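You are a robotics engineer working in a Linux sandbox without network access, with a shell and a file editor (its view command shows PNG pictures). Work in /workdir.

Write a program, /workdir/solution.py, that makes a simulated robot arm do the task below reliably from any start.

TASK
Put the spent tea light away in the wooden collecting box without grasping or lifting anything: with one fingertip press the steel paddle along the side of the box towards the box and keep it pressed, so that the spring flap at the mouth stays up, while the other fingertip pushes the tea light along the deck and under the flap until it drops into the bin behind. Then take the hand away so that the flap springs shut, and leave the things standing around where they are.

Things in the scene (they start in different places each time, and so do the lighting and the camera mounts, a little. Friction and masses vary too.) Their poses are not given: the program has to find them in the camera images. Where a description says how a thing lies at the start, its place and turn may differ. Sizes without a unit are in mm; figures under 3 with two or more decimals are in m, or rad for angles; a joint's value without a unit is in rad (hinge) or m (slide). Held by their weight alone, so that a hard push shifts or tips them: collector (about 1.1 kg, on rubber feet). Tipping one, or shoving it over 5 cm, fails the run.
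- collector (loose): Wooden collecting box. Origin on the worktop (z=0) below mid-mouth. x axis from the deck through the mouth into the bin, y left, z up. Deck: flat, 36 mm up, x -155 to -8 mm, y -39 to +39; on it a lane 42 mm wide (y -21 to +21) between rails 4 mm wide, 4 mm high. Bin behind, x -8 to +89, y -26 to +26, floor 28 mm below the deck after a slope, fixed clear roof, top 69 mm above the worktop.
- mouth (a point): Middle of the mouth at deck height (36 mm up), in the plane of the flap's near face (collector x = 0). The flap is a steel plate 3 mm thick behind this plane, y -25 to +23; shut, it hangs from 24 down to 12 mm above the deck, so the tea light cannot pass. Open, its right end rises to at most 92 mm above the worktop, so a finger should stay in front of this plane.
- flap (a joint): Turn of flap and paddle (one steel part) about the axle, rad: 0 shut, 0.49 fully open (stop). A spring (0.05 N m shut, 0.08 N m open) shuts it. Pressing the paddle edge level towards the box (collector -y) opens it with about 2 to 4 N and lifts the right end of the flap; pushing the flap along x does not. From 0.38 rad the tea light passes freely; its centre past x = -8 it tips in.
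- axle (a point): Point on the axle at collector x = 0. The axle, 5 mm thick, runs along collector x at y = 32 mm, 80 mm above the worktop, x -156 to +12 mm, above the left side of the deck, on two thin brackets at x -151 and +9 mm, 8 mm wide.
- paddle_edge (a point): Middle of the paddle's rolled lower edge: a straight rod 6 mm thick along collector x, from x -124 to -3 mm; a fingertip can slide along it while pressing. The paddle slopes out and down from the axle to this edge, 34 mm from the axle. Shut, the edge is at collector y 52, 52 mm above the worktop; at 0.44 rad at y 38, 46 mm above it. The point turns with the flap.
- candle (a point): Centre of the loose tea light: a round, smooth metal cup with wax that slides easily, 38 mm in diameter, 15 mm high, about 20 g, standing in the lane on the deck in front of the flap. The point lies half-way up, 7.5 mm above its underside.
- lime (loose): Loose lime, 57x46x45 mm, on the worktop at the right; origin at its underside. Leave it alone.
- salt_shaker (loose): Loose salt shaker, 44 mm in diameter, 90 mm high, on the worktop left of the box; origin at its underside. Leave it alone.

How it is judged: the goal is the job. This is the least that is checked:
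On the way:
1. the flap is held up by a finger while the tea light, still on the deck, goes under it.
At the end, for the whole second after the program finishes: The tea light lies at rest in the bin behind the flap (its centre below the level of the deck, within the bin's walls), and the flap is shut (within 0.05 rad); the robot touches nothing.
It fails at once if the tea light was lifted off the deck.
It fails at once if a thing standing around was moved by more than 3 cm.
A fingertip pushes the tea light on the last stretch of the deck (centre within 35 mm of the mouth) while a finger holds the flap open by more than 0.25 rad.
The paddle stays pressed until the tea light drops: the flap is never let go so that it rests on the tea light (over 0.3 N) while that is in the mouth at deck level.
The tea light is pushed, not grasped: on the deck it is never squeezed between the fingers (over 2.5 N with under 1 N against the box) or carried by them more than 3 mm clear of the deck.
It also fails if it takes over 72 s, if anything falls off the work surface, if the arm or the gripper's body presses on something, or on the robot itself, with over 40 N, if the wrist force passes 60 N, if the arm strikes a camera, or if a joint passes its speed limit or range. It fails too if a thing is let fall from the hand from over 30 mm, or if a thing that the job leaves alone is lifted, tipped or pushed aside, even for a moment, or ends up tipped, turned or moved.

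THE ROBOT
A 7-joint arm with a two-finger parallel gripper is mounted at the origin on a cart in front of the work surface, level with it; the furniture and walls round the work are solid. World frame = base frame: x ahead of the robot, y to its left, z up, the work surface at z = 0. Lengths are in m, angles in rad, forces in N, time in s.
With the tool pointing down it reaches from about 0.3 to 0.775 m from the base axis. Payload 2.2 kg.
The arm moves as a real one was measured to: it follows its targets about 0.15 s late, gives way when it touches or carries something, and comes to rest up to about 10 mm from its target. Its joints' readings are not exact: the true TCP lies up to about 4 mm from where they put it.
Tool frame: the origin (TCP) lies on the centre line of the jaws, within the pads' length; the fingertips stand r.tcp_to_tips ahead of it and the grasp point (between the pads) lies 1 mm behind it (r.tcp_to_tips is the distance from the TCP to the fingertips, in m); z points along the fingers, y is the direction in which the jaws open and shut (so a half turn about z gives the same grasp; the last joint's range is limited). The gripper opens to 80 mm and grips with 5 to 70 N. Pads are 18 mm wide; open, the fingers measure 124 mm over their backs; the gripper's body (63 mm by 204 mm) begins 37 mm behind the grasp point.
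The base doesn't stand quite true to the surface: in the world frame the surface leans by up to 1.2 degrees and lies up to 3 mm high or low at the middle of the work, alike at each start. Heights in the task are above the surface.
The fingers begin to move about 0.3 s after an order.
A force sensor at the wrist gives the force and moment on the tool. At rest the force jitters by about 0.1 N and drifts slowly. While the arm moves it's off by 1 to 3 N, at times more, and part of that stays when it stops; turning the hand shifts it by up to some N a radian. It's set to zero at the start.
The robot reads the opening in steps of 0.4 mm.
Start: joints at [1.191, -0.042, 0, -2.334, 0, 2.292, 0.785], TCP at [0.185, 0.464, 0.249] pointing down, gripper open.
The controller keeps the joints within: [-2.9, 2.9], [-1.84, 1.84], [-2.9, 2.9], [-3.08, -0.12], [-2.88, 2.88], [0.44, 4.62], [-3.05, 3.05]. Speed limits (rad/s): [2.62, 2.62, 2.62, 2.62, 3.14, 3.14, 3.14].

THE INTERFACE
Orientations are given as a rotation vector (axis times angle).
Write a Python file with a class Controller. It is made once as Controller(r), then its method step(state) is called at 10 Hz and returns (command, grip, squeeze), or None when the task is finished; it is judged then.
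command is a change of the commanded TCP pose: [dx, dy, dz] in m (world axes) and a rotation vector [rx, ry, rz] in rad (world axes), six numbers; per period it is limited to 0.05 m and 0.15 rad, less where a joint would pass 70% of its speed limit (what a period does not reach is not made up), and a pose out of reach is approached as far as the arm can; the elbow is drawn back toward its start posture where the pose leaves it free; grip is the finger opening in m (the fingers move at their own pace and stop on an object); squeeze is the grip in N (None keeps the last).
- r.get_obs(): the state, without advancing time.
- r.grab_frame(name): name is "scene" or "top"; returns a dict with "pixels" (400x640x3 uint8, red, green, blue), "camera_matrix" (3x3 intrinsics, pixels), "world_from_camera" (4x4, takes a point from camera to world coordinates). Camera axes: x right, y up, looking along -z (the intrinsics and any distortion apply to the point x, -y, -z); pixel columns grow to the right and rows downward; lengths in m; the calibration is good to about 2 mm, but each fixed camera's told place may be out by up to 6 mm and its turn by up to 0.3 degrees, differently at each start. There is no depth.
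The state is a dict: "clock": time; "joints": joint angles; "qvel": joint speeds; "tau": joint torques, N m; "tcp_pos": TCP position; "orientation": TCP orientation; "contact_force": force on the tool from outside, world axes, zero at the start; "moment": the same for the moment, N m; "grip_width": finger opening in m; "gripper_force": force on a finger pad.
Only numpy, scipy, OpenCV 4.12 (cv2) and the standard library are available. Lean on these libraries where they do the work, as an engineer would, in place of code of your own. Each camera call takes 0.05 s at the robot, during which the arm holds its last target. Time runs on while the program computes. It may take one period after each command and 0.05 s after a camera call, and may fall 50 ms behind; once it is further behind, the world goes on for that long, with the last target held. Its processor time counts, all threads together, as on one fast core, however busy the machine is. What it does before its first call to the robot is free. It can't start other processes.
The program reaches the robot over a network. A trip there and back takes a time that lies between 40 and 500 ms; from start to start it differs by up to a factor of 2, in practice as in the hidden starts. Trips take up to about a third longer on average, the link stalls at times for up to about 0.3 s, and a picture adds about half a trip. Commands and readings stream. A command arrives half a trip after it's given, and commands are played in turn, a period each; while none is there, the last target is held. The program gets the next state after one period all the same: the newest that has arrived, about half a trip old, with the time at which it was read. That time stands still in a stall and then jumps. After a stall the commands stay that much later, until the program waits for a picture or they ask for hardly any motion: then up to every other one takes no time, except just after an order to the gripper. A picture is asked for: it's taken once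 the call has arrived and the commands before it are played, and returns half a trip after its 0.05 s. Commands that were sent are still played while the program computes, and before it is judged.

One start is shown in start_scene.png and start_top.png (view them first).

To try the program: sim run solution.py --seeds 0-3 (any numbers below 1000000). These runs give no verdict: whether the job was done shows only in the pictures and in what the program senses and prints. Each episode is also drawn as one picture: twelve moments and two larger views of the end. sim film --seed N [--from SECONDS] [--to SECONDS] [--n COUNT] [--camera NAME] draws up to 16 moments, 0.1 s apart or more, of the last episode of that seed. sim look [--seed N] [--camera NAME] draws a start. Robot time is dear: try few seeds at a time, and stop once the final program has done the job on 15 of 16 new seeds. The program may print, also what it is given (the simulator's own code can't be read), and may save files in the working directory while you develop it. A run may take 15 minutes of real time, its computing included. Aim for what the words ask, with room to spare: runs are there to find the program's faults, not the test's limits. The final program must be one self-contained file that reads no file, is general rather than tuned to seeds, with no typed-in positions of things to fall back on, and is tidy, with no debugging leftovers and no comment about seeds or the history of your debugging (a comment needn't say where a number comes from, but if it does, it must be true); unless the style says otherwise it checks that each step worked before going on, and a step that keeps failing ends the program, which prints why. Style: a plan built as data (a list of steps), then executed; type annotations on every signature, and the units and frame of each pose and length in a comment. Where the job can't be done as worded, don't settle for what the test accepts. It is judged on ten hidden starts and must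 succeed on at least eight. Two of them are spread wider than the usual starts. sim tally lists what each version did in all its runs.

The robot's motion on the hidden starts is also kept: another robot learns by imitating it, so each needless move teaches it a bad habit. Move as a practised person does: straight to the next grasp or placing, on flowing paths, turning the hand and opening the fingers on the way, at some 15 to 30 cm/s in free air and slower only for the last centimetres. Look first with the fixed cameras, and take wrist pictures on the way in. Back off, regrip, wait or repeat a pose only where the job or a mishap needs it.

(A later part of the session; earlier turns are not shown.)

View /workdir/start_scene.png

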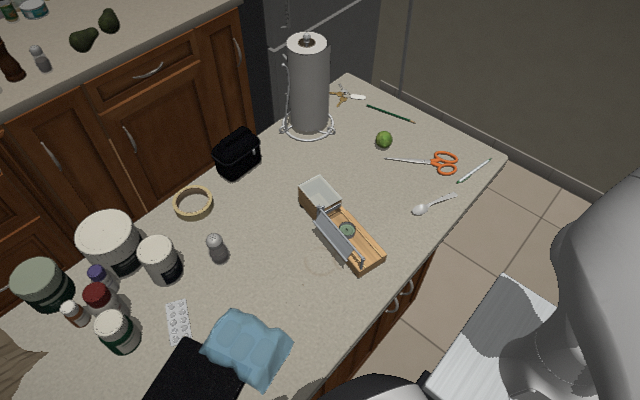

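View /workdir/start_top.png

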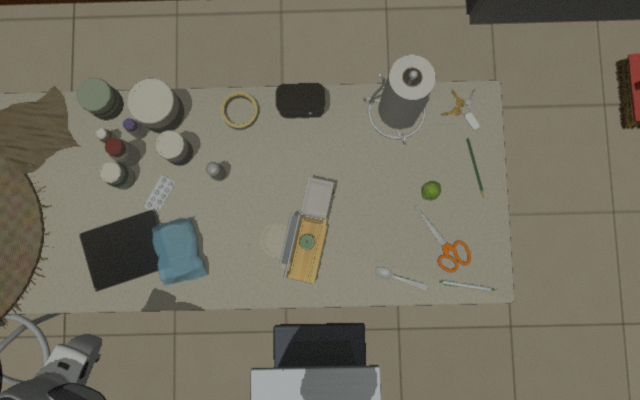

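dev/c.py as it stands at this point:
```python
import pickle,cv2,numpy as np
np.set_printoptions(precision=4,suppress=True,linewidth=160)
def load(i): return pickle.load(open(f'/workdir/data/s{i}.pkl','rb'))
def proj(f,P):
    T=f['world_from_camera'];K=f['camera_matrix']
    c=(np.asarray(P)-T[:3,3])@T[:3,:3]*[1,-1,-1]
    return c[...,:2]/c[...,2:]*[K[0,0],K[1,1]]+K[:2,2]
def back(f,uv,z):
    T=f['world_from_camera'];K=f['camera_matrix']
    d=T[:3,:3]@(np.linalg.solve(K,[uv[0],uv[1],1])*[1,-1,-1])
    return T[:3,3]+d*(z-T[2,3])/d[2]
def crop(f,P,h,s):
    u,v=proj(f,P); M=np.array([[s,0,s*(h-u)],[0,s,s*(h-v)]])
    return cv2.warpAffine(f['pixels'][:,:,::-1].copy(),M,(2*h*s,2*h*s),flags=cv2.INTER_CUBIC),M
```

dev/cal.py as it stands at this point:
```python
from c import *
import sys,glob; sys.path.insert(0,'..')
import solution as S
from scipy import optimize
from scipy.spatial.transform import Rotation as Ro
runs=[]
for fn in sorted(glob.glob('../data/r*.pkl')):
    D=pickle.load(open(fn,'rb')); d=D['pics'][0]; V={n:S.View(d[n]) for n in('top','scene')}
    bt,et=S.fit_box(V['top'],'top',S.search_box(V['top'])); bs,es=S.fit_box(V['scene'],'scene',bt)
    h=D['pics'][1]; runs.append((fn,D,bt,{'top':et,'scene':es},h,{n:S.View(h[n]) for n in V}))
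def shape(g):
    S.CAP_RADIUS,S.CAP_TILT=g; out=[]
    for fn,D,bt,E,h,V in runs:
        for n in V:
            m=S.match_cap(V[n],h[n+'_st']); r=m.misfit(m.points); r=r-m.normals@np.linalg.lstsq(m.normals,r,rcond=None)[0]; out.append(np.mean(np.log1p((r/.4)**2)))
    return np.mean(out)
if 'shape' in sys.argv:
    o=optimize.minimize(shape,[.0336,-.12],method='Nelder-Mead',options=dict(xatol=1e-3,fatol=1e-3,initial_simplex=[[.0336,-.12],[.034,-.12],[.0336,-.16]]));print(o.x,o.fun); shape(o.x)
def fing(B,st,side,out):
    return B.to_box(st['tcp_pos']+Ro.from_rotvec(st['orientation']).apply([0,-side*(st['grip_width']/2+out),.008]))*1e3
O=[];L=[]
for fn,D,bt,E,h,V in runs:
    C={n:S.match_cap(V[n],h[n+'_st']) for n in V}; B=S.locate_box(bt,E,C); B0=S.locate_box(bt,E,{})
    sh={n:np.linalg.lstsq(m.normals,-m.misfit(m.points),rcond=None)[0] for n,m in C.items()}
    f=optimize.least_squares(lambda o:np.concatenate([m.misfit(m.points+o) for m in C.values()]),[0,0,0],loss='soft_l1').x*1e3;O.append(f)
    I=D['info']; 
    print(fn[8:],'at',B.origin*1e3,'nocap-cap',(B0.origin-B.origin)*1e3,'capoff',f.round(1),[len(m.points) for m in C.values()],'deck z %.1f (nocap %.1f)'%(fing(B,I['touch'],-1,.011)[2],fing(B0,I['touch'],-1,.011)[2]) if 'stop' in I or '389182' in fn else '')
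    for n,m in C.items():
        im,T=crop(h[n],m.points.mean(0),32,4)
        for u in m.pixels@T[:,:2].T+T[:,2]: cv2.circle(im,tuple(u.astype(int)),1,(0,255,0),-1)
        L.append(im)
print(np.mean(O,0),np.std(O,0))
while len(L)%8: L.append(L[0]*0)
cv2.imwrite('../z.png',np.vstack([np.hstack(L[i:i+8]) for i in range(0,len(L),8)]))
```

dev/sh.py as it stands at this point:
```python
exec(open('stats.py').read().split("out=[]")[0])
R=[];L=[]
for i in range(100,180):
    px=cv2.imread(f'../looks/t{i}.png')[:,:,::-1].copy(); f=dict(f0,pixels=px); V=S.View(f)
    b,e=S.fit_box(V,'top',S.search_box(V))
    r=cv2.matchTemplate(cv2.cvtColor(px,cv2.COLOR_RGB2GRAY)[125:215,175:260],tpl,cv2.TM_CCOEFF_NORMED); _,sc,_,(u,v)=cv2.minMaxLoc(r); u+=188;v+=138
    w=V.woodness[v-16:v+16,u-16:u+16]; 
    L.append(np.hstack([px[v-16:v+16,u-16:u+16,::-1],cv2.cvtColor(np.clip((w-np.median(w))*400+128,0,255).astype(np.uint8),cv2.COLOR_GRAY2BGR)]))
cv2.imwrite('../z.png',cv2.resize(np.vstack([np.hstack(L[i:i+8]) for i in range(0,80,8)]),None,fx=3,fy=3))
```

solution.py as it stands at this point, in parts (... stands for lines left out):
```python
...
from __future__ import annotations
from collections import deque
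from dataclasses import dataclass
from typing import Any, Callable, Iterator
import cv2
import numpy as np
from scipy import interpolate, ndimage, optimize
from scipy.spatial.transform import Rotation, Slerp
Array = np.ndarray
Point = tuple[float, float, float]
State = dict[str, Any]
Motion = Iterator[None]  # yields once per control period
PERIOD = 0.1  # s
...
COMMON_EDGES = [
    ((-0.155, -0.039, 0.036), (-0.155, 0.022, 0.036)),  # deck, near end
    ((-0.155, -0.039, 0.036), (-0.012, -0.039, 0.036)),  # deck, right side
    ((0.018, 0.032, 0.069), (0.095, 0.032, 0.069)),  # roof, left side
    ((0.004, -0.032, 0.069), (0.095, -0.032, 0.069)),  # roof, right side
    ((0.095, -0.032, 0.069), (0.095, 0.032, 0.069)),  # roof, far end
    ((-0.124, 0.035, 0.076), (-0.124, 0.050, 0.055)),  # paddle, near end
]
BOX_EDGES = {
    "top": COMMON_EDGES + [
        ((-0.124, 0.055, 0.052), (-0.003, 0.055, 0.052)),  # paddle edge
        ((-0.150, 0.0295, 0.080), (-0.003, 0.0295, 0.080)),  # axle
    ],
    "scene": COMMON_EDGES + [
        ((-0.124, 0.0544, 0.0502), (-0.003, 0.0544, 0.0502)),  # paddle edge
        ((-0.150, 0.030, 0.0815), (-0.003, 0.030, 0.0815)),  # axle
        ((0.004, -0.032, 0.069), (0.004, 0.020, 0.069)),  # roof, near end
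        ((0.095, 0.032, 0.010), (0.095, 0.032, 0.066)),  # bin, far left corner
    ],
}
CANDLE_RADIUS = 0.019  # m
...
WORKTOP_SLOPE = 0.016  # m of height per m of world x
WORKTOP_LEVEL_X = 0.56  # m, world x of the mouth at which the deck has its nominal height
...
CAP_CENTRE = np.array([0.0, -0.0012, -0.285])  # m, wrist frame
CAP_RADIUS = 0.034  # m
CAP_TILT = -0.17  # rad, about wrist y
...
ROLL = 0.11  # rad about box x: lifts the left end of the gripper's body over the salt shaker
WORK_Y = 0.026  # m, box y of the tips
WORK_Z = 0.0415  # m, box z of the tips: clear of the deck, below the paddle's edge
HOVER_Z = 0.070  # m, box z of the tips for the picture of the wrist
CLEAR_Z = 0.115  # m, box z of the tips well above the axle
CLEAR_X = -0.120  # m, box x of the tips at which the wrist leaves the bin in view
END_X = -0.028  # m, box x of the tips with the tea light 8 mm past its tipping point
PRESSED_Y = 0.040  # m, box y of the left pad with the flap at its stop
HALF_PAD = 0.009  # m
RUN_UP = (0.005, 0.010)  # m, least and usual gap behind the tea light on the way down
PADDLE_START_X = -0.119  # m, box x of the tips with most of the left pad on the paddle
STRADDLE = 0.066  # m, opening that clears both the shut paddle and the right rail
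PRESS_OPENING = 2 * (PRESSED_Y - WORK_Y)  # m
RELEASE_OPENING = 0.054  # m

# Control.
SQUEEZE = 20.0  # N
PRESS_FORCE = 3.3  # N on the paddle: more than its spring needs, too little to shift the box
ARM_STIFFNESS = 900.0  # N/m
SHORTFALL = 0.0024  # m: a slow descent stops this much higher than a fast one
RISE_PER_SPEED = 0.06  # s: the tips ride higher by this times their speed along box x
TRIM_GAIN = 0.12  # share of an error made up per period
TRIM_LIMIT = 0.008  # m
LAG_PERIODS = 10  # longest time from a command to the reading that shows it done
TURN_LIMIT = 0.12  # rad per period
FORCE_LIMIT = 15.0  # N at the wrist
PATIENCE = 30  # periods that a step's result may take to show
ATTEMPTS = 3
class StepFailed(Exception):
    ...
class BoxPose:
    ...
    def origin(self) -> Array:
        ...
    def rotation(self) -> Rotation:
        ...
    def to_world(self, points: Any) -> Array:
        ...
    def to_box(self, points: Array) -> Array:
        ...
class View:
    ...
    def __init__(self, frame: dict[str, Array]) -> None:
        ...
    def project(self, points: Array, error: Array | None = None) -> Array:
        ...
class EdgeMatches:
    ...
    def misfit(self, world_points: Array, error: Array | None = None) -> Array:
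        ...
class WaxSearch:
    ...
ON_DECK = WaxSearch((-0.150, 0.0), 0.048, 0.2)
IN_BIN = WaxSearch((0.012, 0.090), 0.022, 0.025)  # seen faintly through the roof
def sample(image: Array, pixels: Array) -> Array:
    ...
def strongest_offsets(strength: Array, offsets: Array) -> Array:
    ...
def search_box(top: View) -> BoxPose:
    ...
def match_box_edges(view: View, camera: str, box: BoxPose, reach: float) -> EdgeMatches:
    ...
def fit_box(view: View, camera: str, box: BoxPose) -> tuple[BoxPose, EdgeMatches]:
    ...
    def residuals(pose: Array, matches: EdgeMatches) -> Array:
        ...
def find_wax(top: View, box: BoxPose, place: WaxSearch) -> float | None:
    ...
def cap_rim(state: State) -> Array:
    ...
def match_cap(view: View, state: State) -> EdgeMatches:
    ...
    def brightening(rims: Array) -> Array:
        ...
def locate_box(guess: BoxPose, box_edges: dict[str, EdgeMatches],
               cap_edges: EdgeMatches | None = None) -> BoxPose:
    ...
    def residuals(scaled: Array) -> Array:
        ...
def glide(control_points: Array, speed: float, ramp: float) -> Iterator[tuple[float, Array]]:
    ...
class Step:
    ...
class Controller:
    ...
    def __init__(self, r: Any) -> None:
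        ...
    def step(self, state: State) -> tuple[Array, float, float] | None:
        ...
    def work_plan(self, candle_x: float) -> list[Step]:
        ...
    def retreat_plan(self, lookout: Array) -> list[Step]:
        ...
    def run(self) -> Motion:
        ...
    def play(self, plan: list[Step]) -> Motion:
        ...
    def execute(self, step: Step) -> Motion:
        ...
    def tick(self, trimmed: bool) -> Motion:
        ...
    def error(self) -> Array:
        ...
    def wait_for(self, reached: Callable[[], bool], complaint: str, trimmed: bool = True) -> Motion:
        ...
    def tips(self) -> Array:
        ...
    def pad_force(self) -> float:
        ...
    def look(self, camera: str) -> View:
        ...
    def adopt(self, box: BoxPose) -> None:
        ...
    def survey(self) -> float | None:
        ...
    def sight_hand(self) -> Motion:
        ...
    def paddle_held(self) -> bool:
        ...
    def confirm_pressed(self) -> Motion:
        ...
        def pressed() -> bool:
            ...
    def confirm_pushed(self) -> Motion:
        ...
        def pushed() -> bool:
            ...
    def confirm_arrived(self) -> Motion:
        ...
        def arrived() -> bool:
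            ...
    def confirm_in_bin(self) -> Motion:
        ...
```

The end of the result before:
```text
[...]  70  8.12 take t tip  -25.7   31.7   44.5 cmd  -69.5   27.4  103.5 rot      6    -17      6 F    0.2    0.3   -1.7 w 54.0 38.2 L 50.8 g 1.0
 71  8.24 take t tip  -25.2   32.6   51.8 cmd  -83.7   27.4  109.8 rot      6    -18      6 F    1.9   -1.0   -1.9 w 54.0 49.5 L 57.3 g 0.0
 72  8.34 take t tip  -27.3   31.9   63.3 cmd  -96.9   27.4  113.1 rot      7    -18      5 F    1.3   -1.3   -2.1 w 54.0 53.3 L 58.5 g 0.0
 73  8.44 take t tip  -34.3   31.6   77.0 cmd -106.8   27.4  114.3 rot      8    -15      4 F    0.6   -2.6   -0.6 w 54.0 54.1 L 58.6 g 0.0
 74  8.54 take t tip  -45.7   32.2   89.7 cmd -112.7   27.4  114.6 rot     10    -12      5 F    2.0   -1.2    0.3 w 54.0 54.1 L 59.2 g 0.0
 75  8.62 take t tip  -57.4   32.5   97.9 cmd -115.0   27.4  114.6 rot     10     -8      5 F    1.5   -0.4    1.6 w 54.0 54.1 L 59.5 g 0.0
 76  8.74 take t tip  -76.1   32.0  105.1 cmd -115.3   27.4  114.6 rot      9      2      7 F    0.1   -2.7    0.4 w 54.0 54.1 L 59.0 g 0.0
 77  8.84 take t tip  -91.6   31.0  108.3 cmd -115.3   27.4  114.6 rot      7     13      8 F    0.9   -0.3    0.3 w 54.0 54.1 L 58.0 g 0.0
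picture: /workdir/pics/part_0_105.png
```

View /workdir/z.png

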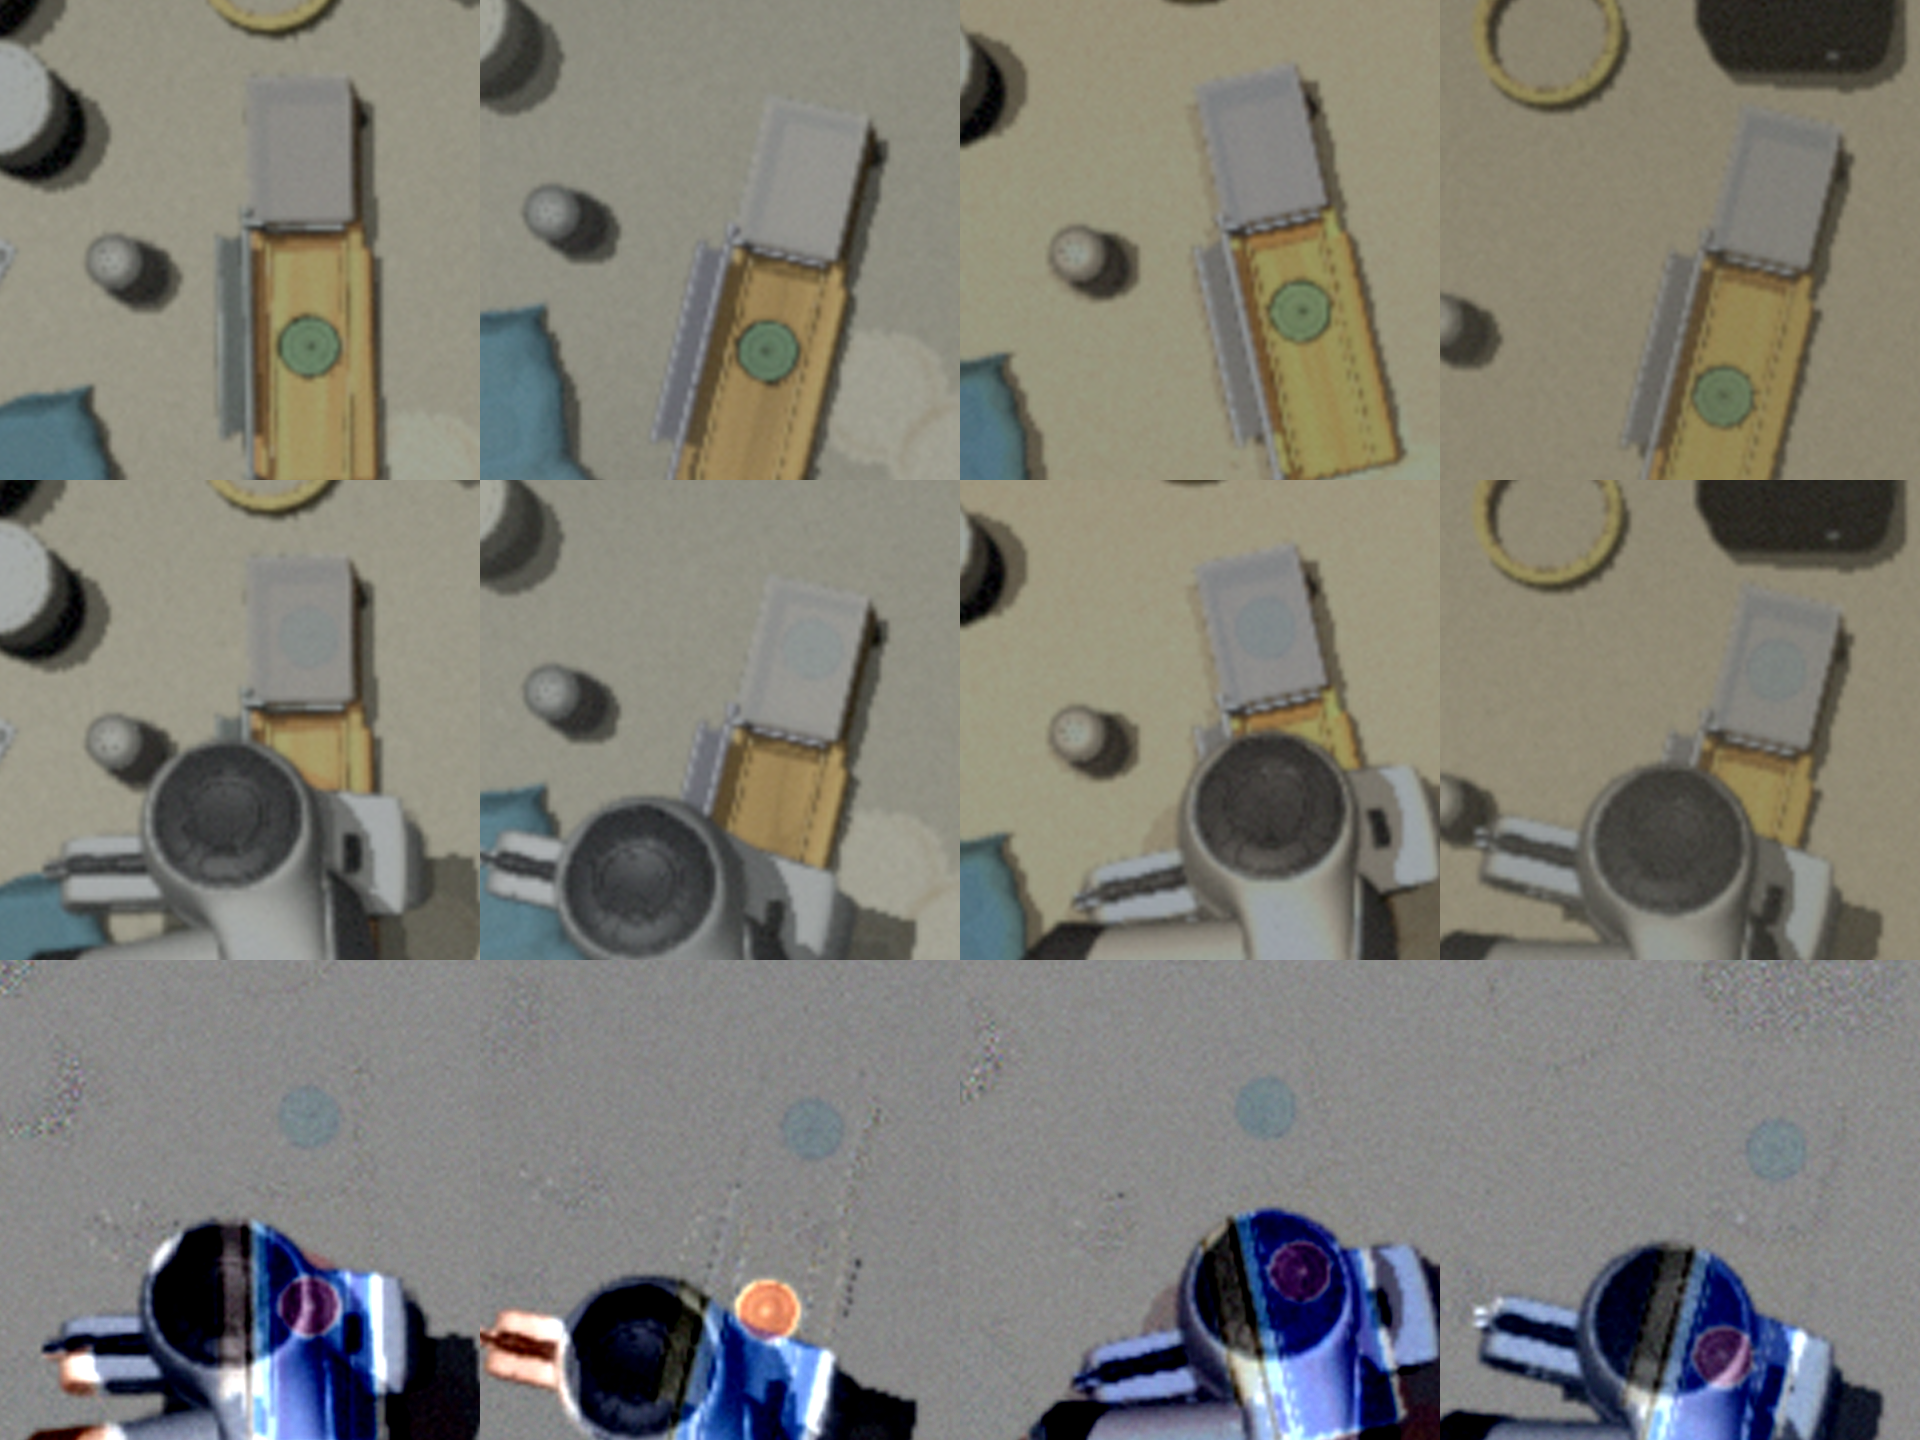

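```bash
cd /workdir; sed -i 's/RISE_PER_SPEED = 0.06/RISE_PER_SPEED = 0.05/' solution.py; cd dev; cat > mg.py <<'E'
from c import *
import sys,glob; sys.path.insert(0,'..')
import solution as S
def inl(V,n,b):
    b,e=S.fit_box(V,n,b); return b,np.mean(abs(e.misfit(b.to_world(e.points)))<1)
r=[]
for d in [load(i) for i in range(12)]+[pickle.load(open(f,'rb'))['pics'][0] for f in glob.glob('../data/r*.pkl')]:
    V=S.View(d['top']); b,a=inl(V,'top',S.search_box(V)); r.append((a,inl(S.View(d['scene']),'scene',b)[1]))
print(np.array(r).T.round(2))
for f in glob.glob('../data/r*.pkl')+glob.glob('../data/old/r*.pkl'):
    h=pickle.load(open(f,'rb'))['pics'][1]; V=S.View(h['top']); m=S.match_cap(V,h['top_st'])
    st=S.sample(V.grey,(m.pixels+.75*m.normals)[None])-S.sample(V.grey,(m.pixels-.75*m.normals)[None]); print(len(m.points),np.percentile(st,[5,30,70]).round(),end=' | ')
f0=load(4)['top']; o=[]
for i in range(100,180):
    px=cv2.imread(f'../looks/t{i}.png')[:,:,::-1].copy(); V=S.View(dict(f0,pixels=px)); b,a=inl(V,'top',S.search_box(V))
    o.append((i,a,b.x,b.y,b.yaw,b.yaw-np.arctan2(b.y,b.x),S.find_wax(V,b,S.ON_DECK),np.median(V.grey[100:280,220:400])))
o=np.array(o); print()
for k,n in enumerate('inl x y yaw relyaw candle bright'.split(),1):
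    j=o[:,k].argsort(); print(n,[(int(o[i,0]),round(float(o[i,k]),3)) for i in (*j[:2],*j[-2:])])
E
python3 mg.py; cat ../solution.py
```

```text
[[1.   1.   1.   1.   1.   1.   1.   1.   1.   1.   1.   1.   1.   1.   1.   1.  ]
 [1.   0.97 0.93 1.   1.   0.93 1.   1.   1.   1.   1.   1.   0.97 1.   1.   1.  ]]
48 [35. 43. 50.] | 48 [30. 42. 48.] | 48 [22. 30. 40.] | 48 [35. 42. 48.] | 48 [28. 38. 46.] | 48 [30. 38. 53.] | 48 [32. 44. 50.] | 48 [29. 34. 40.] | 48 [29. 39. 45.] | 48 [36. 41. 53.] | 48 [34. 41. 49.] | 48 [38. 42. 48.] | 48 [37. 42. 50.] | 
inl [(101, 0.72), (113, 0.72), (175, 1.0), (178, 1.0)]
x [(139, 0.481), (141, 0.483), (130, 0.681), (114, 0.692)]
y [(149, -0.192), (123, -0.186), (147, 0.152), (137, 0.16)]
yaw [(100, -0.361), (139, -0.354), (135, 0.291), (126, 0.324)]
relyaw [(141, -0.559), (119, -0.506), (162, 0.464), (142, 0.554)]
candle [(162, -0.087), (115, -0.085), (159, -0.05), (106, -0.05)]
bright [(178, 113.0), (140, 115.667), (105, 140.333), (120, 140.333)]
"""Push a tea light under the spring flap of a collecting box, holding its paddle pressed.

The hand points down and straddles the flap's axle.  Closing the jaws presses the paddle
with the left finger and brings the right finger in behind the tea light; one slide along
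the box then pushes the tea light into the bin.

Units are m, rad, N and s; image coordinates are in pixels.  Frames:
  world  the robot's base frame, as the joint readings give it;
  box    origin on the worktop below mid-mouth, x into the bin, y left, z up;
  wrist  the tool frame with the turn of the last joint taken out.
"""
from __future__ import annotations

from collections import deque
from dataclasses import dataclass
from typing import Any, Callable, Iterator

import cv2
import numpy as np
from scipy import interpolate, ndimage, optimize
from scipy.spatial.transform import Rotation, Slerp

Array = np.ndarray
Point = tuple[float, float, float]
State = dict[str, Any]
Motion = Iterator[None]  # yields once per control period

PERIOD = 0.1  # s

# Box model: straight edges as pairs of end points, m, box frame, flap shut.
COMMON_EDGES = [
    ((-0.155, -0.039, 0.036), (-0.155, 0.022, 0.036)),  # deck, near end
    ((-0.155, -0.039, 0.036), (-0.012, -0.039, 0.036)),  # deck, right side
    ((0.018, 0.032, 0.069), (0.095, 0.032, 0.069)),  # roof, left side
    ((0.004, -0.032, 0.069), (0.095, -0.032, 0.069)),  # roof, right side
    ((0.095, -0.032, 0.069), (0.095, 0.032, 0.069)),  # roof, far end
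    ((-0.124, 0.035, 0.076), (-0.124, 0.050, 0.055)),  # paddle, near end
]
BOX_EDGES = {
    "top": COMMON_EDGES + [
        ((-0.124, 0.055, 0.052), (-0.003, 0.055, 0.052)),  # paddle edge
        ((-0.150, 0.0295, 0.080), (-0.003, 0.0295, 0.080)),  # axle
    ],
    "scene": COMMON_EDGES + [
        ((-0.124, 0.0544, 0.0502), (-0.003, 0.0544, 0.0502)),  # paddle edge
        ((-0.150, 0.030, 0.0815), (-0.003, 0.030, 0.0815)),  # axle
        ((0.004, -0.032, 0.069), (0.004, 0.020, 0.069)),  # roof, near end
        ((0.095, 0.032, 0.010), (0.095, 0.032, 0.066)),  # bin, far left corner
    ],
}
CANDLE_RADIUS = 0.019  # m

# The worktop's lean against the robot's base, calibrated by touching the deck with a fingertip.
WORKTOP_SLOPE = 0.016  # m of height per m of world x
WORKTOP_LEVEL_X = 0.56  # m, world x of the mouth at which the deck has its nominal height

# The dark round cap on the robot's wrist is the marker that ties the top camera to the hand.
CAP_CENTRE = np.array([0.0, -0.0012, -0.285])  # m, wrist frame
CAP_RADIUS = 0.034  # m
CAP_TILT = -0.17  # rad, about wrist y

# Working posture.  "Tips" is the point midway between the two fingertips.
ROLL = 0.11  # rad about box x: lifts the left end of the gripper's body over the salt shaker
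WORK_Y = 0.026  # m, box y of the tips
WORK_Z = 0.0415  # m, box z of the tips: clear of the deck, below the paddle's edge
HOVER_Z = 0.070  # m, box z of the tips for the picture of the wrist
CLEAR_Z = 0.115  # m, box z of the tips well above the axle
CLEAR_X = -0.120  # m, box x of the tips at which the wrist leaves the bin in view
END_X = -0.028  # m, box x of the tips with the tea light 8 mm past its tipping point
PRESSED_Y = 0.040  # m, box y of the left pad with the flap at its stop
HALF_PAD = 0.009  # m
RUN_UP = (0.005, 0.010)  # m, least and usual gap behind the tea light on the way down
PADDLE_START_X = -0.119  # m, box x of the tips with most of the left pad on the paddle
STRADDLE = 0.066  # m, opening that clears both the shut paddle and the right rail
PRESS_OPENING = 2 * (PRESSED_Y - WORK_Y)  # m
RELEASE_OPENING = 0.054  # m

# Control.
SQUEEZE = 20.0  # N
PRESS_FORCE = 3.3  # N on the paddle: more than its spring needs, too little to shift the box
ARM_STIFFNESS = 900.0  # N/m
SHORTFALL = 0.0024  # m: a slow descent stops this much higher than a fast one
RISE_PER_SPEED = 0.05  # s: the tips ride higher by this times their speed along box x
TRIM_GAIN = 0.12  # share of an error made up per period
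TRIM_LIMIT = 0.008  # m
LAG_PERIODS = 10  # longest time from a command to the reading that shows it done
TURN_LIMIT = 0.12  # rad per period
FORCE_LIMIT = 15.0  # N at the wrist
PATIENCE = 30  # periods that a step's result may take to show
ATTEMPTS = 3


class StepFailed(Exception):
    """A step did not have its intended result."""


# ---------------------------------------------------------------------------- vision

@dataclass(frozen=True)
class BoxPose:
    """The box frame in the world frame."""

    x: float  # m, world
    y: float  # m, world
    yaw: float  # rad, about world z

    @property
    def origin(self) -> Array:
        return np.array([self.x, self.y, WORKTOP_SLOPE * (self.x - WORKTOP_LEVEL_X)])

    @property
    def rotation(self) -> Rotation:
        return Rotation.from_rotvec([0.0, 0.0, self.yaw])

    def to_world(self, points: Any) -> Array:
        """Points (m) from the box frame into the world frame."""
        return np.asarray(points) @ self.rotation.as_matrix().T + self.origin

    def to_box(self, points: Array) -> Array:
        """Points (m) from the world frame into the box frame."""
        return (points - self.origin) @ self.rotation.as_matrix()


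class View:
    """One picture with its calibration."""

    def __init__(self, frame: dict[str, Array]) -> None:
        self.intrinsics = frame["camera_matrix"]  # pixels
        self.pose = frame["world_from_camera"]  # m
        pixels = frame["pixels"].astype(np.float32)
        red, green, blue = cv2.split(np.log(pixels + 8.0))
        self.grey = pixels.mean(axis=2)
        self.woodness = red - blue  # log colour ratios hardly change in shadow
        self.greenness = green - red
        self.colour = cv2.merge([self.woodness, self.greenness, 0.4 * (red + green + blue) / 3])

    def project(self, points: Array, error: Array | None = None) -> Array:
        """Pixels of world points (m); error is the camera's shift (m) and turn (rad), world."""
        place, turn = self.pose[:3, 3], self.pose[:3, :3]
        if error is not None:
            place, turn = place + error[:3], cv2.Rodrigues(error[3:])[0] @ turn
        rays = (points - place) @ turn * [1.0, -1.0, -1.0]
        return (rays / rays[..., 2:]) @ self.intrinsics[:2].T


@dataclass(frozen=True)
class EdgeMatches:
    """Model points paired with the image edges found beside them."""

    view: View
    points: Array  # m, in the model's frame
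    pixels: Array
    normals: Array  # unit vectors across the edges, image axes

    def misfit(self, world_points: Array, error: Array | None = None) -> Array:
        """Distance (pixels) of each projected point from its edge."""
        return ((self.view.project(world_points, error) - self.pixels) * self.normals).sum(axis=1)


@dataclass(frozen=True)
class WaxSearch:
    """A strip along the middle of the box in which the tea light may be seen."""

    x_range: tuple[float, float]  # m, box x
    z: float  # m, box z of the wax
    contrast: float  # greenness above the surroundings that counts fully as wax


ON_DECK = WaxSearch((-0.150, 0.0), 0.048, 0.2)
IN_BIN = WaxSearch((0.012, 0.090), 0.022, 0.025)  # seen faintly through the roof


def sample(image: Array, pixels: Array) -> Array:
    """Interpolate an image on a 2-D array of pixel positions."""
    return cv2.remap(image, pixels.astype(np.float32), None, cv2.INTER_LINEAR,
                     borderMode=cv2.BORDER_REPLICATE)


def strongest_offsets(strength: Array, offsets: Array) -> Array:
    """Offset (pixels) of the peak in each row of edge strengths, favouring near ones."""
    best = np.argmax(strength * np.exp(-0.5 * (offsets / offsets[-1]) ** 2), axis=1)
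    near = np.abs(np.arange(len(offsets)) - best[:, None]) <= 2
    weights = near * (strength ** 2 + 1e-12)
    return weights @ offsets / weights.sum(axis=1)


def search_box(top: View) -> BoxPose:
    """Rough box pose: match a wood-and-steel template over the arm's whole reach."""
    cell, centre_x = 0.004, -0.03  # m; the template's centre in box x
    xs, ys = np.meshgrid(np.arange(0.2, 0.9, cell), np.arange(-0.5, 0.5, cell), indexing="ij")
    plan = sample(cv2.GaussianBlur(top.woodness, (0, 0), 0.8),
                  top.project(np.dstack([xs, ys, np.full_like(xs, 0.04)])))
    plan = np.clip((plan - np.median(plan)) / 0.3, -0.4, 1.0)
    u, v = np.mgrid[-40:41, -40:41] * cell
    scores, poses = [], []
    for yaw in np.radians(np.arange(-90, 91, 5)):
        x, y = u * np.cos(yaw) + v * np.sin(yaw) + centre_x, v * np.cos(yaw) - u * np.sin(yaw)
        deck = (x > -0.155) & (x < 0.0) & (y > -0.039) & (y < 0.030)
        paddle = (x > -0.124) & (x < -0.003) & (y > 0.030) & (y < 0.055)
        roof = (x > 0.004) & (x < 0.095) & (np.abs(y) < 0.032)
        window = (x > -0.175) & (x < 0.11) & (y > -0.06) & (y < 0.075)
        template = deck - 0.6 * (paddle | roof)
        template = window * (template - template[window].mean()) / window.sum()
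        _, score, _, (col, row) = cv2.minMaxLoc(cv2.filter2D(plan, -1, template))
        mouth = BoxPose(xs[row, col], ys[row, col], yaw).to_world([-centre_x, 0.0, 0.0])
        scores.append(score)
        poses.append(BoxPose(mouth[0], mouth[1], yaw))
    return poses[np.argmax(scores)]


def match_box_edges(view: View, camera: str, box: BoxPose, reach: float) -> EdgeMatches:
    """Find each 3 cm piece of the box's edges within reach (pixels) of where box puts it."""
    pieces = []
    for start, end in np.array(BOX_EDGES[camera]):
        count = max(1, round(np.linalg.norm(end - start) / 0.03))
        pieces += [start + np.outer((i + np.linspace(0.1, 0.9, 12)) / count, end - start)
                   for i in range(count)]
    pixels = view.project(box.to_world(pieces))
    normals = (pixels[:, -1] - pixels[:, 0])[:, ::-1] * [-1.0, 1.0]
    normals /= np.linalg.norm(normals, axis=1, keepdims=True)
    offsets = np.arange(-reach, reach + 0.01, 0.25)
    profiles = np.array([sample(view.colour, line[:, None] + np.outer(offsets, normal)).mean(axis=0)
                         for line, normal in zip(pixels, normals)])
    slopes = ndimage.gaussian_filter1d(profiles, 2, axis=1, order=1, mode="nearest")
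    found = strongest_offsets(np.linalg.norm(slopes, axis=2), offsets)
    return EdgeMatches(view, np.mean(pieces, axis=1),
                       pixels.mean(axis=1) + found[:, None] * normals, normals)


def fit_box(view: View, camera: str, box: BoxPose) -> tuple[BoxPose, EdgeMatches]:
    """Refine the box pose on the worktop as this one camera sees it."""
    def residuals(pose: Array, matches: EdgeMatches) -> Array:
        return matches.misfit(BoxPose(*pose).to_world(matches.points))

    for reach in (8.0, 5.0, 2.5, 2.5):  # pixels
        edges = match_box_edges(view, camera, box, reach)
        fit = optimize.least_squares(residuals, [box.x, box.y, box.yaw], args=(edges,),
                                     loss="cauchy", f_scale=reach / 5, x_scale=[1, 1, 10])
        box = BoxPose(*fit.x)
    if np.mean(np.abs(fit.fun) < 1.0) < 0.7:
        raise StepFailed(f"the box was not recognised in the {camera} picture")
    return box, edges


def find_wax(top: View, box: BoxPose, place: WaxSearch) -> float | None:
    """Box x (m) of the disc of green wax in that place, or None if there is none to be seen."""
    cell = 0.001  # m
    xs, ys = np.meshgrid(np.arange(*place.x_range, cell), np.arange(-20, 21) * cell, indexing="ij")
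    strip = sample(top.greenness,
                   top.project(box.to_world(np.dstack([xs, ys, np.full_like(xs, place.z)]))))
    strip = cv2.GaussianBlur(strip, (0, 0), 2.0)
    wax = np.clip((strip - np.median(strip)) / place.contrast, 0.0, 1.0)
    disc = np.hypot(*np.mgrid[-20:21, -20:21]) * cell < CANDLE_RADIUS
    cover = cv2.filter2D(wax, -1, disc / disc.sum(), borderType=cv2.BORDER_CONSTANT)[:, 20]
    return float(xs[cover.argmax(), 0]) if cover.max() > 0.55 else None


def cap_rim(state: State) -> Array:
    """Points round the wrist cap (m, world) according to the joint readings."""
    angles = np.linspace(0.0, 2 * np.pi, 48, endpoint=False)
    rim = CAP_RADIUS * np.column_stack([np.cos(angles), np.sin(angles), np.zeros_like(angles)])
    wrist = (Rotation.from_rotvec(state["orientation"])
             * Rotation.from_euler("z", np.pi / 4 - state["joints"][6]))
    return state["tcp_pos"] + wrist.apply(Rotation.from_euler("y", CAP_TILT).apply(rim) + CAP_CENTRE)


def match_cap(view: View, state: State) -> EdgeMatches:
    """Find the wrist cap's dark-to-light rim near where the joint readings put it."""
    points = cap_rim(state)
    pixels = view.project(points)
    normals = (np.roll(pixels, -1, axis=0) - np.roll(pixels, 1, axis=0))[:, ::-1] * [1.0, -1.0]
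    normals *= np.sign(((pixels - pixels.mean(axis=0)) * normals).sum(axis=1, keepdims=True))
    normals /= np.linalg.norm(normals, axis=1, keepdims=True)

    def brightening(rims: Array) -> Array:
        """Step in grey level outwards across each of several trial rims."""
        return sample(view.grey, rims + 0.75 * normals) - sample(view.grey, rims - 0.75 * normals)

    shifts = np.mgrid[-12:12.1:0.5, -12:12.1:0.5].reshape(2, -1).T  # pixels
    scores = np.tanh(brightening(pixels + shifts[:, None]) / 40.0).mean(axis=1)
    pixels = pixels + shifts[scores.argmax()]
    offsets = np.arange(-2.0, 2.01, 0.25)
    steps = np.maximum(brightening(pixels + offsets[:, None, None] * normals).T, 0.0)
    pixels = pixels + strongest_offsets(steps, offsets)[:, None] * normals
    clear = steps.max(axis=1) > 15.0  # grey levels
    if clear.mean() < 0.7:
        raise StepFailed("the wrist cap was not recognised")
    return EdgeMatches(view, points[clear], pixels[clear], normals[clear])


def locate_box(guess: BoxPose, box_edges: dict[str, EdgeMatches],
               cap_edges: EdgeMatches | None = None) -> BoxPose:
    """Box pose from both cameras, solved together with their errors and that of the hand.

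    cap_edges is the wrist cap in the top camera.  The hand's error is taken off the result,
    so that the box can be aimed at by the joint readings.
    """
    # Spreads (m, rad) of box x, y, yaw; hand x, y, z; each camera's shift and turn.
    spread = np.array([0.05, 0.05, 0.2] + [0.002] * 3 + ([0.003] * 3 + [0.0025] * 3) * 2)
    start = np.array([guess.x, guess.y, guess.yaw])

    def residuals(scaled: Array) -> Array:
        change, hand, top, scene = np.split(scaled * spread, [3, 6, 12])
        box = BoxPose(*(start + change))
        misfits = [box_edges[camera].misfit(box.to_world(box_edges[camera].points), error)
                   for camera, error in (("top", top), ("scene", scene))]
        if cap_edges is not None:
            misfits.append(cap_edges.misfit(cap_edges.points + hand, top))
        return np.r_[0.5 * np.arcsinh(2.0 * np.concatenate(misfits)), scaled]  # damps outliers

    p = optimize.least_squares(residuals, np.zeros(len(spread)), method="lm", ftol=1e-4).x * spread
    return BoxPose(*(start + p[:3] - [p[3], p[4], 0.0]))


# ---------------------------------------------------------------------------- motion

def glide(control_points: Array, speed: float, ramp: float) -> Iterator[tuple[float, Array]]:
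    """Share done and position (m) for each period along a Bezier curve.

    The curve is run at speed (m/s), with a smooth start and stop of ramp (s) each.
    """
    curve = interpolate.BPoly(control_points[:, None], [0.0, 1.0])(np.linspace(0.0, 1.0, 200))
    lengths = np.r_[0.0, np.cumsum(np.linalg.norm(np.diff(curve, axis=0), axis=1))]
    times = np.arange(0.5, np.ceil((lengths[-1] / speed + ramp) / PERIOD)) * PERIOD
    pace = np.sin(np.pi / 2 * np.minimum(np.minimum(times, times[::-1]) / ramp, 1.0)) ** 2
    for share in np.cumsum(pace) / pace.sum():
        yield share, np.array([np.interp(share * lengths[-1], lengths, axis) for axis in curve.T])


@dataclass(frozen=True)
class Step:
    """One move of the hand and the check of its result."""

    name: str
    path: list[Point]  # m, box frame: Bezier control points of the tips after the present one
    speed: float  # m/s
    ramp: float  # s
    opening: float  # m
    check: Callable[[], Motion]  # raises StepFailed
    grip_at: float = 0.0  # share of the path after which the opening is ordered
    trimmed: bool = False  # whether the arm's sag and friction are made up on the way


class Controller:
    """Surveys the scene, builds the plan and plays it, one period per call of step."""

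    def __init__(self, r: Any) -> None:
        self.robot = r
        self.state: State = {}
        self.fresh = False  # whether the state is newer than the one before
        self.box = BoxPose(0.0, 0.0, 0.0)  # as the hand must aim at it
        self.top_box = self.box  # as the top camera sees it
        self.box_edges: dict[str, EdgeMatches] = {}
        self.target = np.zeros(3)  # m, box frame: where the tips should be
        self.recent: deque[Array] = deque(maxlen=LAG_PERIODS)  # the latest targets
        self.sag = np.zeros(3)  # m, box axes: command minus reading, measured in free air
        self.trim = np.zeros(3)  # m, box axes: further correction, gathered on the way
        self.lean = 0.0  # m, towards box -y: how far the arm gives way to the paddle
        self.dip = 0.0  # m, downwards: how far the arm rides high in slow moves
        self.attitude = Rotation.identity()  # tool in world, wanted
        self.opening = STRADDLE  # m
        self.sent_tcp = np.zeros(3)  # m, world: the commanded TCP
        self.sent_attitude = Rotation.identity()  # tool in world, commanded
        self.program = self.run()

    def step(self, state: State) -> tuple[Array, float, float] | None:
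        """Give the TCP's move (m, rad, world axes), the opening (m) and the squeeze (N)."""
        self.fresh = not self.state or state["clock"] > self.state["clock"]
        self.state = state
        try:
            next(self.program)
        except StopIteration:
            return None
        correction = self.sag + self.trim - [0.0, self.lean, self.dip]
        tips = self.box.to_world(self.target + correction)  # m, world
        tcp = tips - self.attitude.apply([0.0, 0.0, self.robot.tcp_to_tips])
        turn = (self.attitude * self.sent_attitude.inv()).as_rotvec()  # rad, world axes
        turn *= TURN_LIMIT / max(np.linalg.norm(turn), TURN_LIMIT)
        command = np.r_[tcp - self.sent_tcp, turn]
        self.sent_tcp, self.sent_attitude = tcp, Rotation.from_rotvec(turn) * self.sent_attitude
        return command, self.opening, SQUEEZE

    # ------------------------------------------------------------------------ plans

    def work_plan(self, candle_x: float) -> list[Step]:
        """The job, for a tea light at candle_x (m, box frame); all places are m, box frame."""
        touching_x = candle_x - CANDLE_RADIUS - HALF_PAD
        x = touching_x - np.clip(touching_x - PADDLE_START_X, *RUN_UP)
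        via_x, via_y = 0.25 * self.target[:2] + 0.75 * np.array([x, WORK_Y])
        return [
            Step("fly to the box",
                 [(via_x, via_y, 0.23), (x, WORK_Y, 0.21), (x, WORK_Y, HOVER_Z)],
                 speed=0.28, ramp=0.7, opening=STRADDLE, check=self.sight_hand),
            Step("go down behind the tea light and press the paddle",
                 [(x, WORK_Y, HOVER_Z - 0.008), (x, WORK_Y, WORK_Z)],
                 speed=0.05, ramp=0.3, opening=PRESS_OPENING, grip_at=0.7, trimmed=True,
                 check=self.confirm_pressed),
            Step("push the tea light under the flap",
                 [(END_X, WORK_Y, WORK_Z)],
                 speed=0.05, ramp=0.4, opening=PRESS_OPENING, trimmed=True,
                 check=self.confirm_pushed),
            Step("take the hand away",
                 [(END_X - 0.025, WORK_Y, CLEAR_Z), (CLEAR_X, WORK_Y, CLEAR_Z)],
                 speed=0.16, ramp=0.6, opening=RELEASE_OPENING, check=self.confirm_in_bin),
        ]

    def retreat_plan(self, lookout: Array) -> list[Step]:
        """After a mishap: rise clear and go to lookout (m, world), out of the cameras' way."""
        x, y, z = self.target  # m, box frame
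        end_x, end_y, end_z = self.box.to_box(lookout)
        if np.hypot(end_x - x, end_y - y) < 0.05:
            return []
        return [
            Step("rise clear of the box",
                 [(x, y, max(z, CLEAR_Z) + 0.01)],
                 speed=0.15, ramp=0.5, opening=RELEASE_OPENING, check=self.confirm_arrived),
            Step("clear the cameras' view",
                 [(x, y, end_z), (end_x, end_y, end_z)],
                 speed=0.28, ramp=0.7, opening=STRADDLE, check=self.confirm_arrived),
        ]

    # ------------------------------------------------------------------------ execution

    def run(self) -> Motion:
        """Look, plan and act; after a failed step, retreat and start afresh a few times."""
        self.sent_tcp = self.state["tcp_pos"].copy()
        self.sent_attitude = self.attitude = Rotation.from_rotvec(self.state["orientation"])
        self.target = self.tips()
        lookout = self.box.to_world(self.target)  # m, world
        for attempt in range(1, ATTEMPTS + 1):
            try:
                yield from self.play(self.retreat_plan(lookout))
                candle_x = self.survey()
                if candle_x is not None:
                    yield from self.play(self.work_plan(candle_x))
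                print("Done: the tea light is in the bin.")
                return
            except StepFailed as failure:
                print(f"Attempt {attempt} failed: {failure}.")
        print(f"Giving up after {ATTEMPTS} attempts.")

    def play(self, plan: list[Step]) -> Motion:
        """Execute the steps in turn; a failure is passed on with the step's name."""
        for step in plan:
            try:
                yield from self.execute(step)
            except StepFailed as failure:
                raise StepFailed(f"in '{step.name}', {failure}") from failure

    def execute(self, step: Step) -> Motion:
        """Move along the step's path, turning into the working posture, then check the result."""
        upright = self.box.rotation * Rotation.from_euler("x", np.pi + ROLL)
        turn = Slerp([0.0, 1.0], Rotation.concatenate([self.attitude, upright]))
        points = np.array([self.target, *step.path])
        for share, self.target in glide(points, step.speed, step.ramp):
            self.attitude = turn(min(1.0, share / 0.8))
            if share >= step.grip_at:
                self.opening = step.opening
            yield from self.tick(step.trimmed)
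        yield from step.check()

    def tick(self, trimmed: bool) -> Motion:
        """Spend one period on the present target, easing the corrections (m) in and out."""
        advance = (self.target[0] - self.recent[-1][0]) / PERIOD if self.recent else 0.0  # m/s
        self.recent.append(self.target)
        wanted_dip = SHORTFALL + RISE_PER_SPEED * max(advance, 0.0) if trimmed else 0.0
        self.dip += 0.6 * (wanted_dip - self.dip)
        pressing = self.opening == PRESS_OPENING
        wanted_lean = PRESS_FORCE / ARM_STIFFNESS if pressing else 0.0
        self.lean += np.clip(wanted_lean - self.lean, -0.002, 0.0006)
        if not trimmed:
            self.trim *= 0.6
        elif np.linalg.norm(self.state["contact_force"]) > FORCE_LIMIT:
            raise StepFailed("the hand ran into something")
        elif self.fresh:
            self.trim = np.clip(self.trim + TRIM_GAIN * self.error(), -TRIM_LIMIT, TRIM_LIMIT)
        yield

    def error(self) -> Array:
        """How far (m, box axes) the command should shift.

        The readings lag, so the tips count as on course anywhere among the recent targets.
        With the jaws closed on the paddle, the force on it sets the sideways course.
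        """
        tips = self.tips()
        slack = 0.001  # m
        error = np.clip(tips, np.min(self.recent, axis=0) - slack,
                        np.max(self.recent, axis=0) + slack) - tips
        if self.state["grip_width"] < PRESS_OPENING + 0.002:
            by_force = (self.pad_force() - PRESS_FORCE) / ARM_STIFFNESS
            error[1] = np.clip(by_force, WORK_Y - 0.005 - tips[1], max(by_force, 0.0))
        return error

    def wait_for(self, reached: Callable[[], bool], complaint: str, trimmed: bool = True) -> Motion:
        """Hold the target until the readings show the result."""
        for _ in range(PATIENCE):
            if reached():
                return
            yield from self.tick(trimmed)
        raise StepFailed(complaint)

    # ------------------------------------------------------------------------ senses

    def tips(self) -> Array:
        """Measured position of the tips, m, box frame."""
        ahead = Rotation.from_rotvec(self.state["orientation"]).apply([0, 0, self.robot.tcp_to_tips])
        return self.box.to_box(self.state["tcp_pos"] + ahead)

    def pad_force(self) -> float:
        """Force (N) on one loaded finger; the gripper reports the mean of the two."""
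        return 2.0 * self.state["gripper_force"]

    def look(self, camera: str) -> View:
        """Take a picture and bring the state up to its time."""
        frame = self.robot.grab_frame(camera)
        self.state = self.robot.get_obs()
        return View(frame)

    def adopt(self, box: BoxPose) -> None:
        """Change to a new estimate of the box frame without moving the arm."""
        self.sag = box.rotation.inv().apply(self.sent_tcp - self.state["tcp_pos"])
        self.trim, self.lean, self.dip, self.box = np.zeros(3), 0.0, 0.0, box
        ahead = self.attitude.apply([0.0, 0.0, self.robot.tcp_to_tips])
        self.target = box.to_box(self.state["tcp_pos"] + ahead)
        self.recent.clear()

    def survey(self) -> float | None:
        """Find the box; return the tea light's box x (m), or None if it is in the bin."""
        top, scene = self.look("top"), self.look("scene")
        self.top_box, top_edges = fit_box(top, "top", search_box(top))
        self.box_edges = {"top": top_edges, "scene": fit_box(scene, "scene", self.top_box)[1]}
        self.adopt(locate_box(self.top_box, self.box_edges))
        candle_x = find_wax(top, self.top_box, ON_DECK)
        if candle_x is None and find_wax(top, self.top_box, IN_BIN) is None:
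            raise StepFailed("the tea light is not to be seen")
        return candle_x

    # ------------------------------------------------------------------------ checks

    def sight_hand(self) -> Motion:
        """See the wrist from above and correct the box's place relative to the hand."""
        yield from self.tick(False)
        top = self.look("top")
        cap_edges = match_cap(top, self.state)
        hover = self.target
        self.adopt(locate_box(self.top_box, self.box_edges, cap_edges))
        if np.linalg.norm(self.target - hover) > 0.025:
            raise StepFailed("the hand is not over the lane")

    def paddle_held(self) -> bool:
        """Whether the left pad feels the paddle and has pressed it most of the way in."""
        pad_y = self.tips()[1] + self.state["grip_width"] / 2  # m, box frame
        return pad_y < PRESSED_Y + 0.008 and self.pad_force() > 1.2

    def confirm_pressed(self) -> Motion:
        """Wait until the fingers are at working height with the paddle held."""
        def pressed() -> bool:
            return abs(self.tips()[2] - WORK_Z) < 0.004 and self.paddle_held()

        yield from self.wait_for(pressed, "the fingers are not down with the paddle pressed")

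    def confirm_pushed(self) -> Motion:
        """Keep the paddle held until the finger is far enough in for the tea light to drop."""
        def pushed() -> bool:
            return self.tips()[0] > END_X - 0.003 and self.paddle_held()

        yield from self.wait_for(pushed, "the finger did not reach the mouth with the flap up")

    def confirm_arrived(self) -> Motion:
        """Wait until the tips are near their target in free air."""
        def arrived() -> bool:
            return bool(np.linalg.norm(self.tips() - self.target) < 0.025)

        yield from self.wait_for(arrived, "the hand did not arrive", trimmed=False)

    def confirm_in_bin(self) -> Motion:
        """See the tea light through the bin's roof, where it cannot hinder the flap."""
        yield from self.tick(False)
        if find_wax(self.look("top"), self.top_box, IN_BIN) is None:
            raise StepFailed("the tea light is not to be seen in the bin")
```

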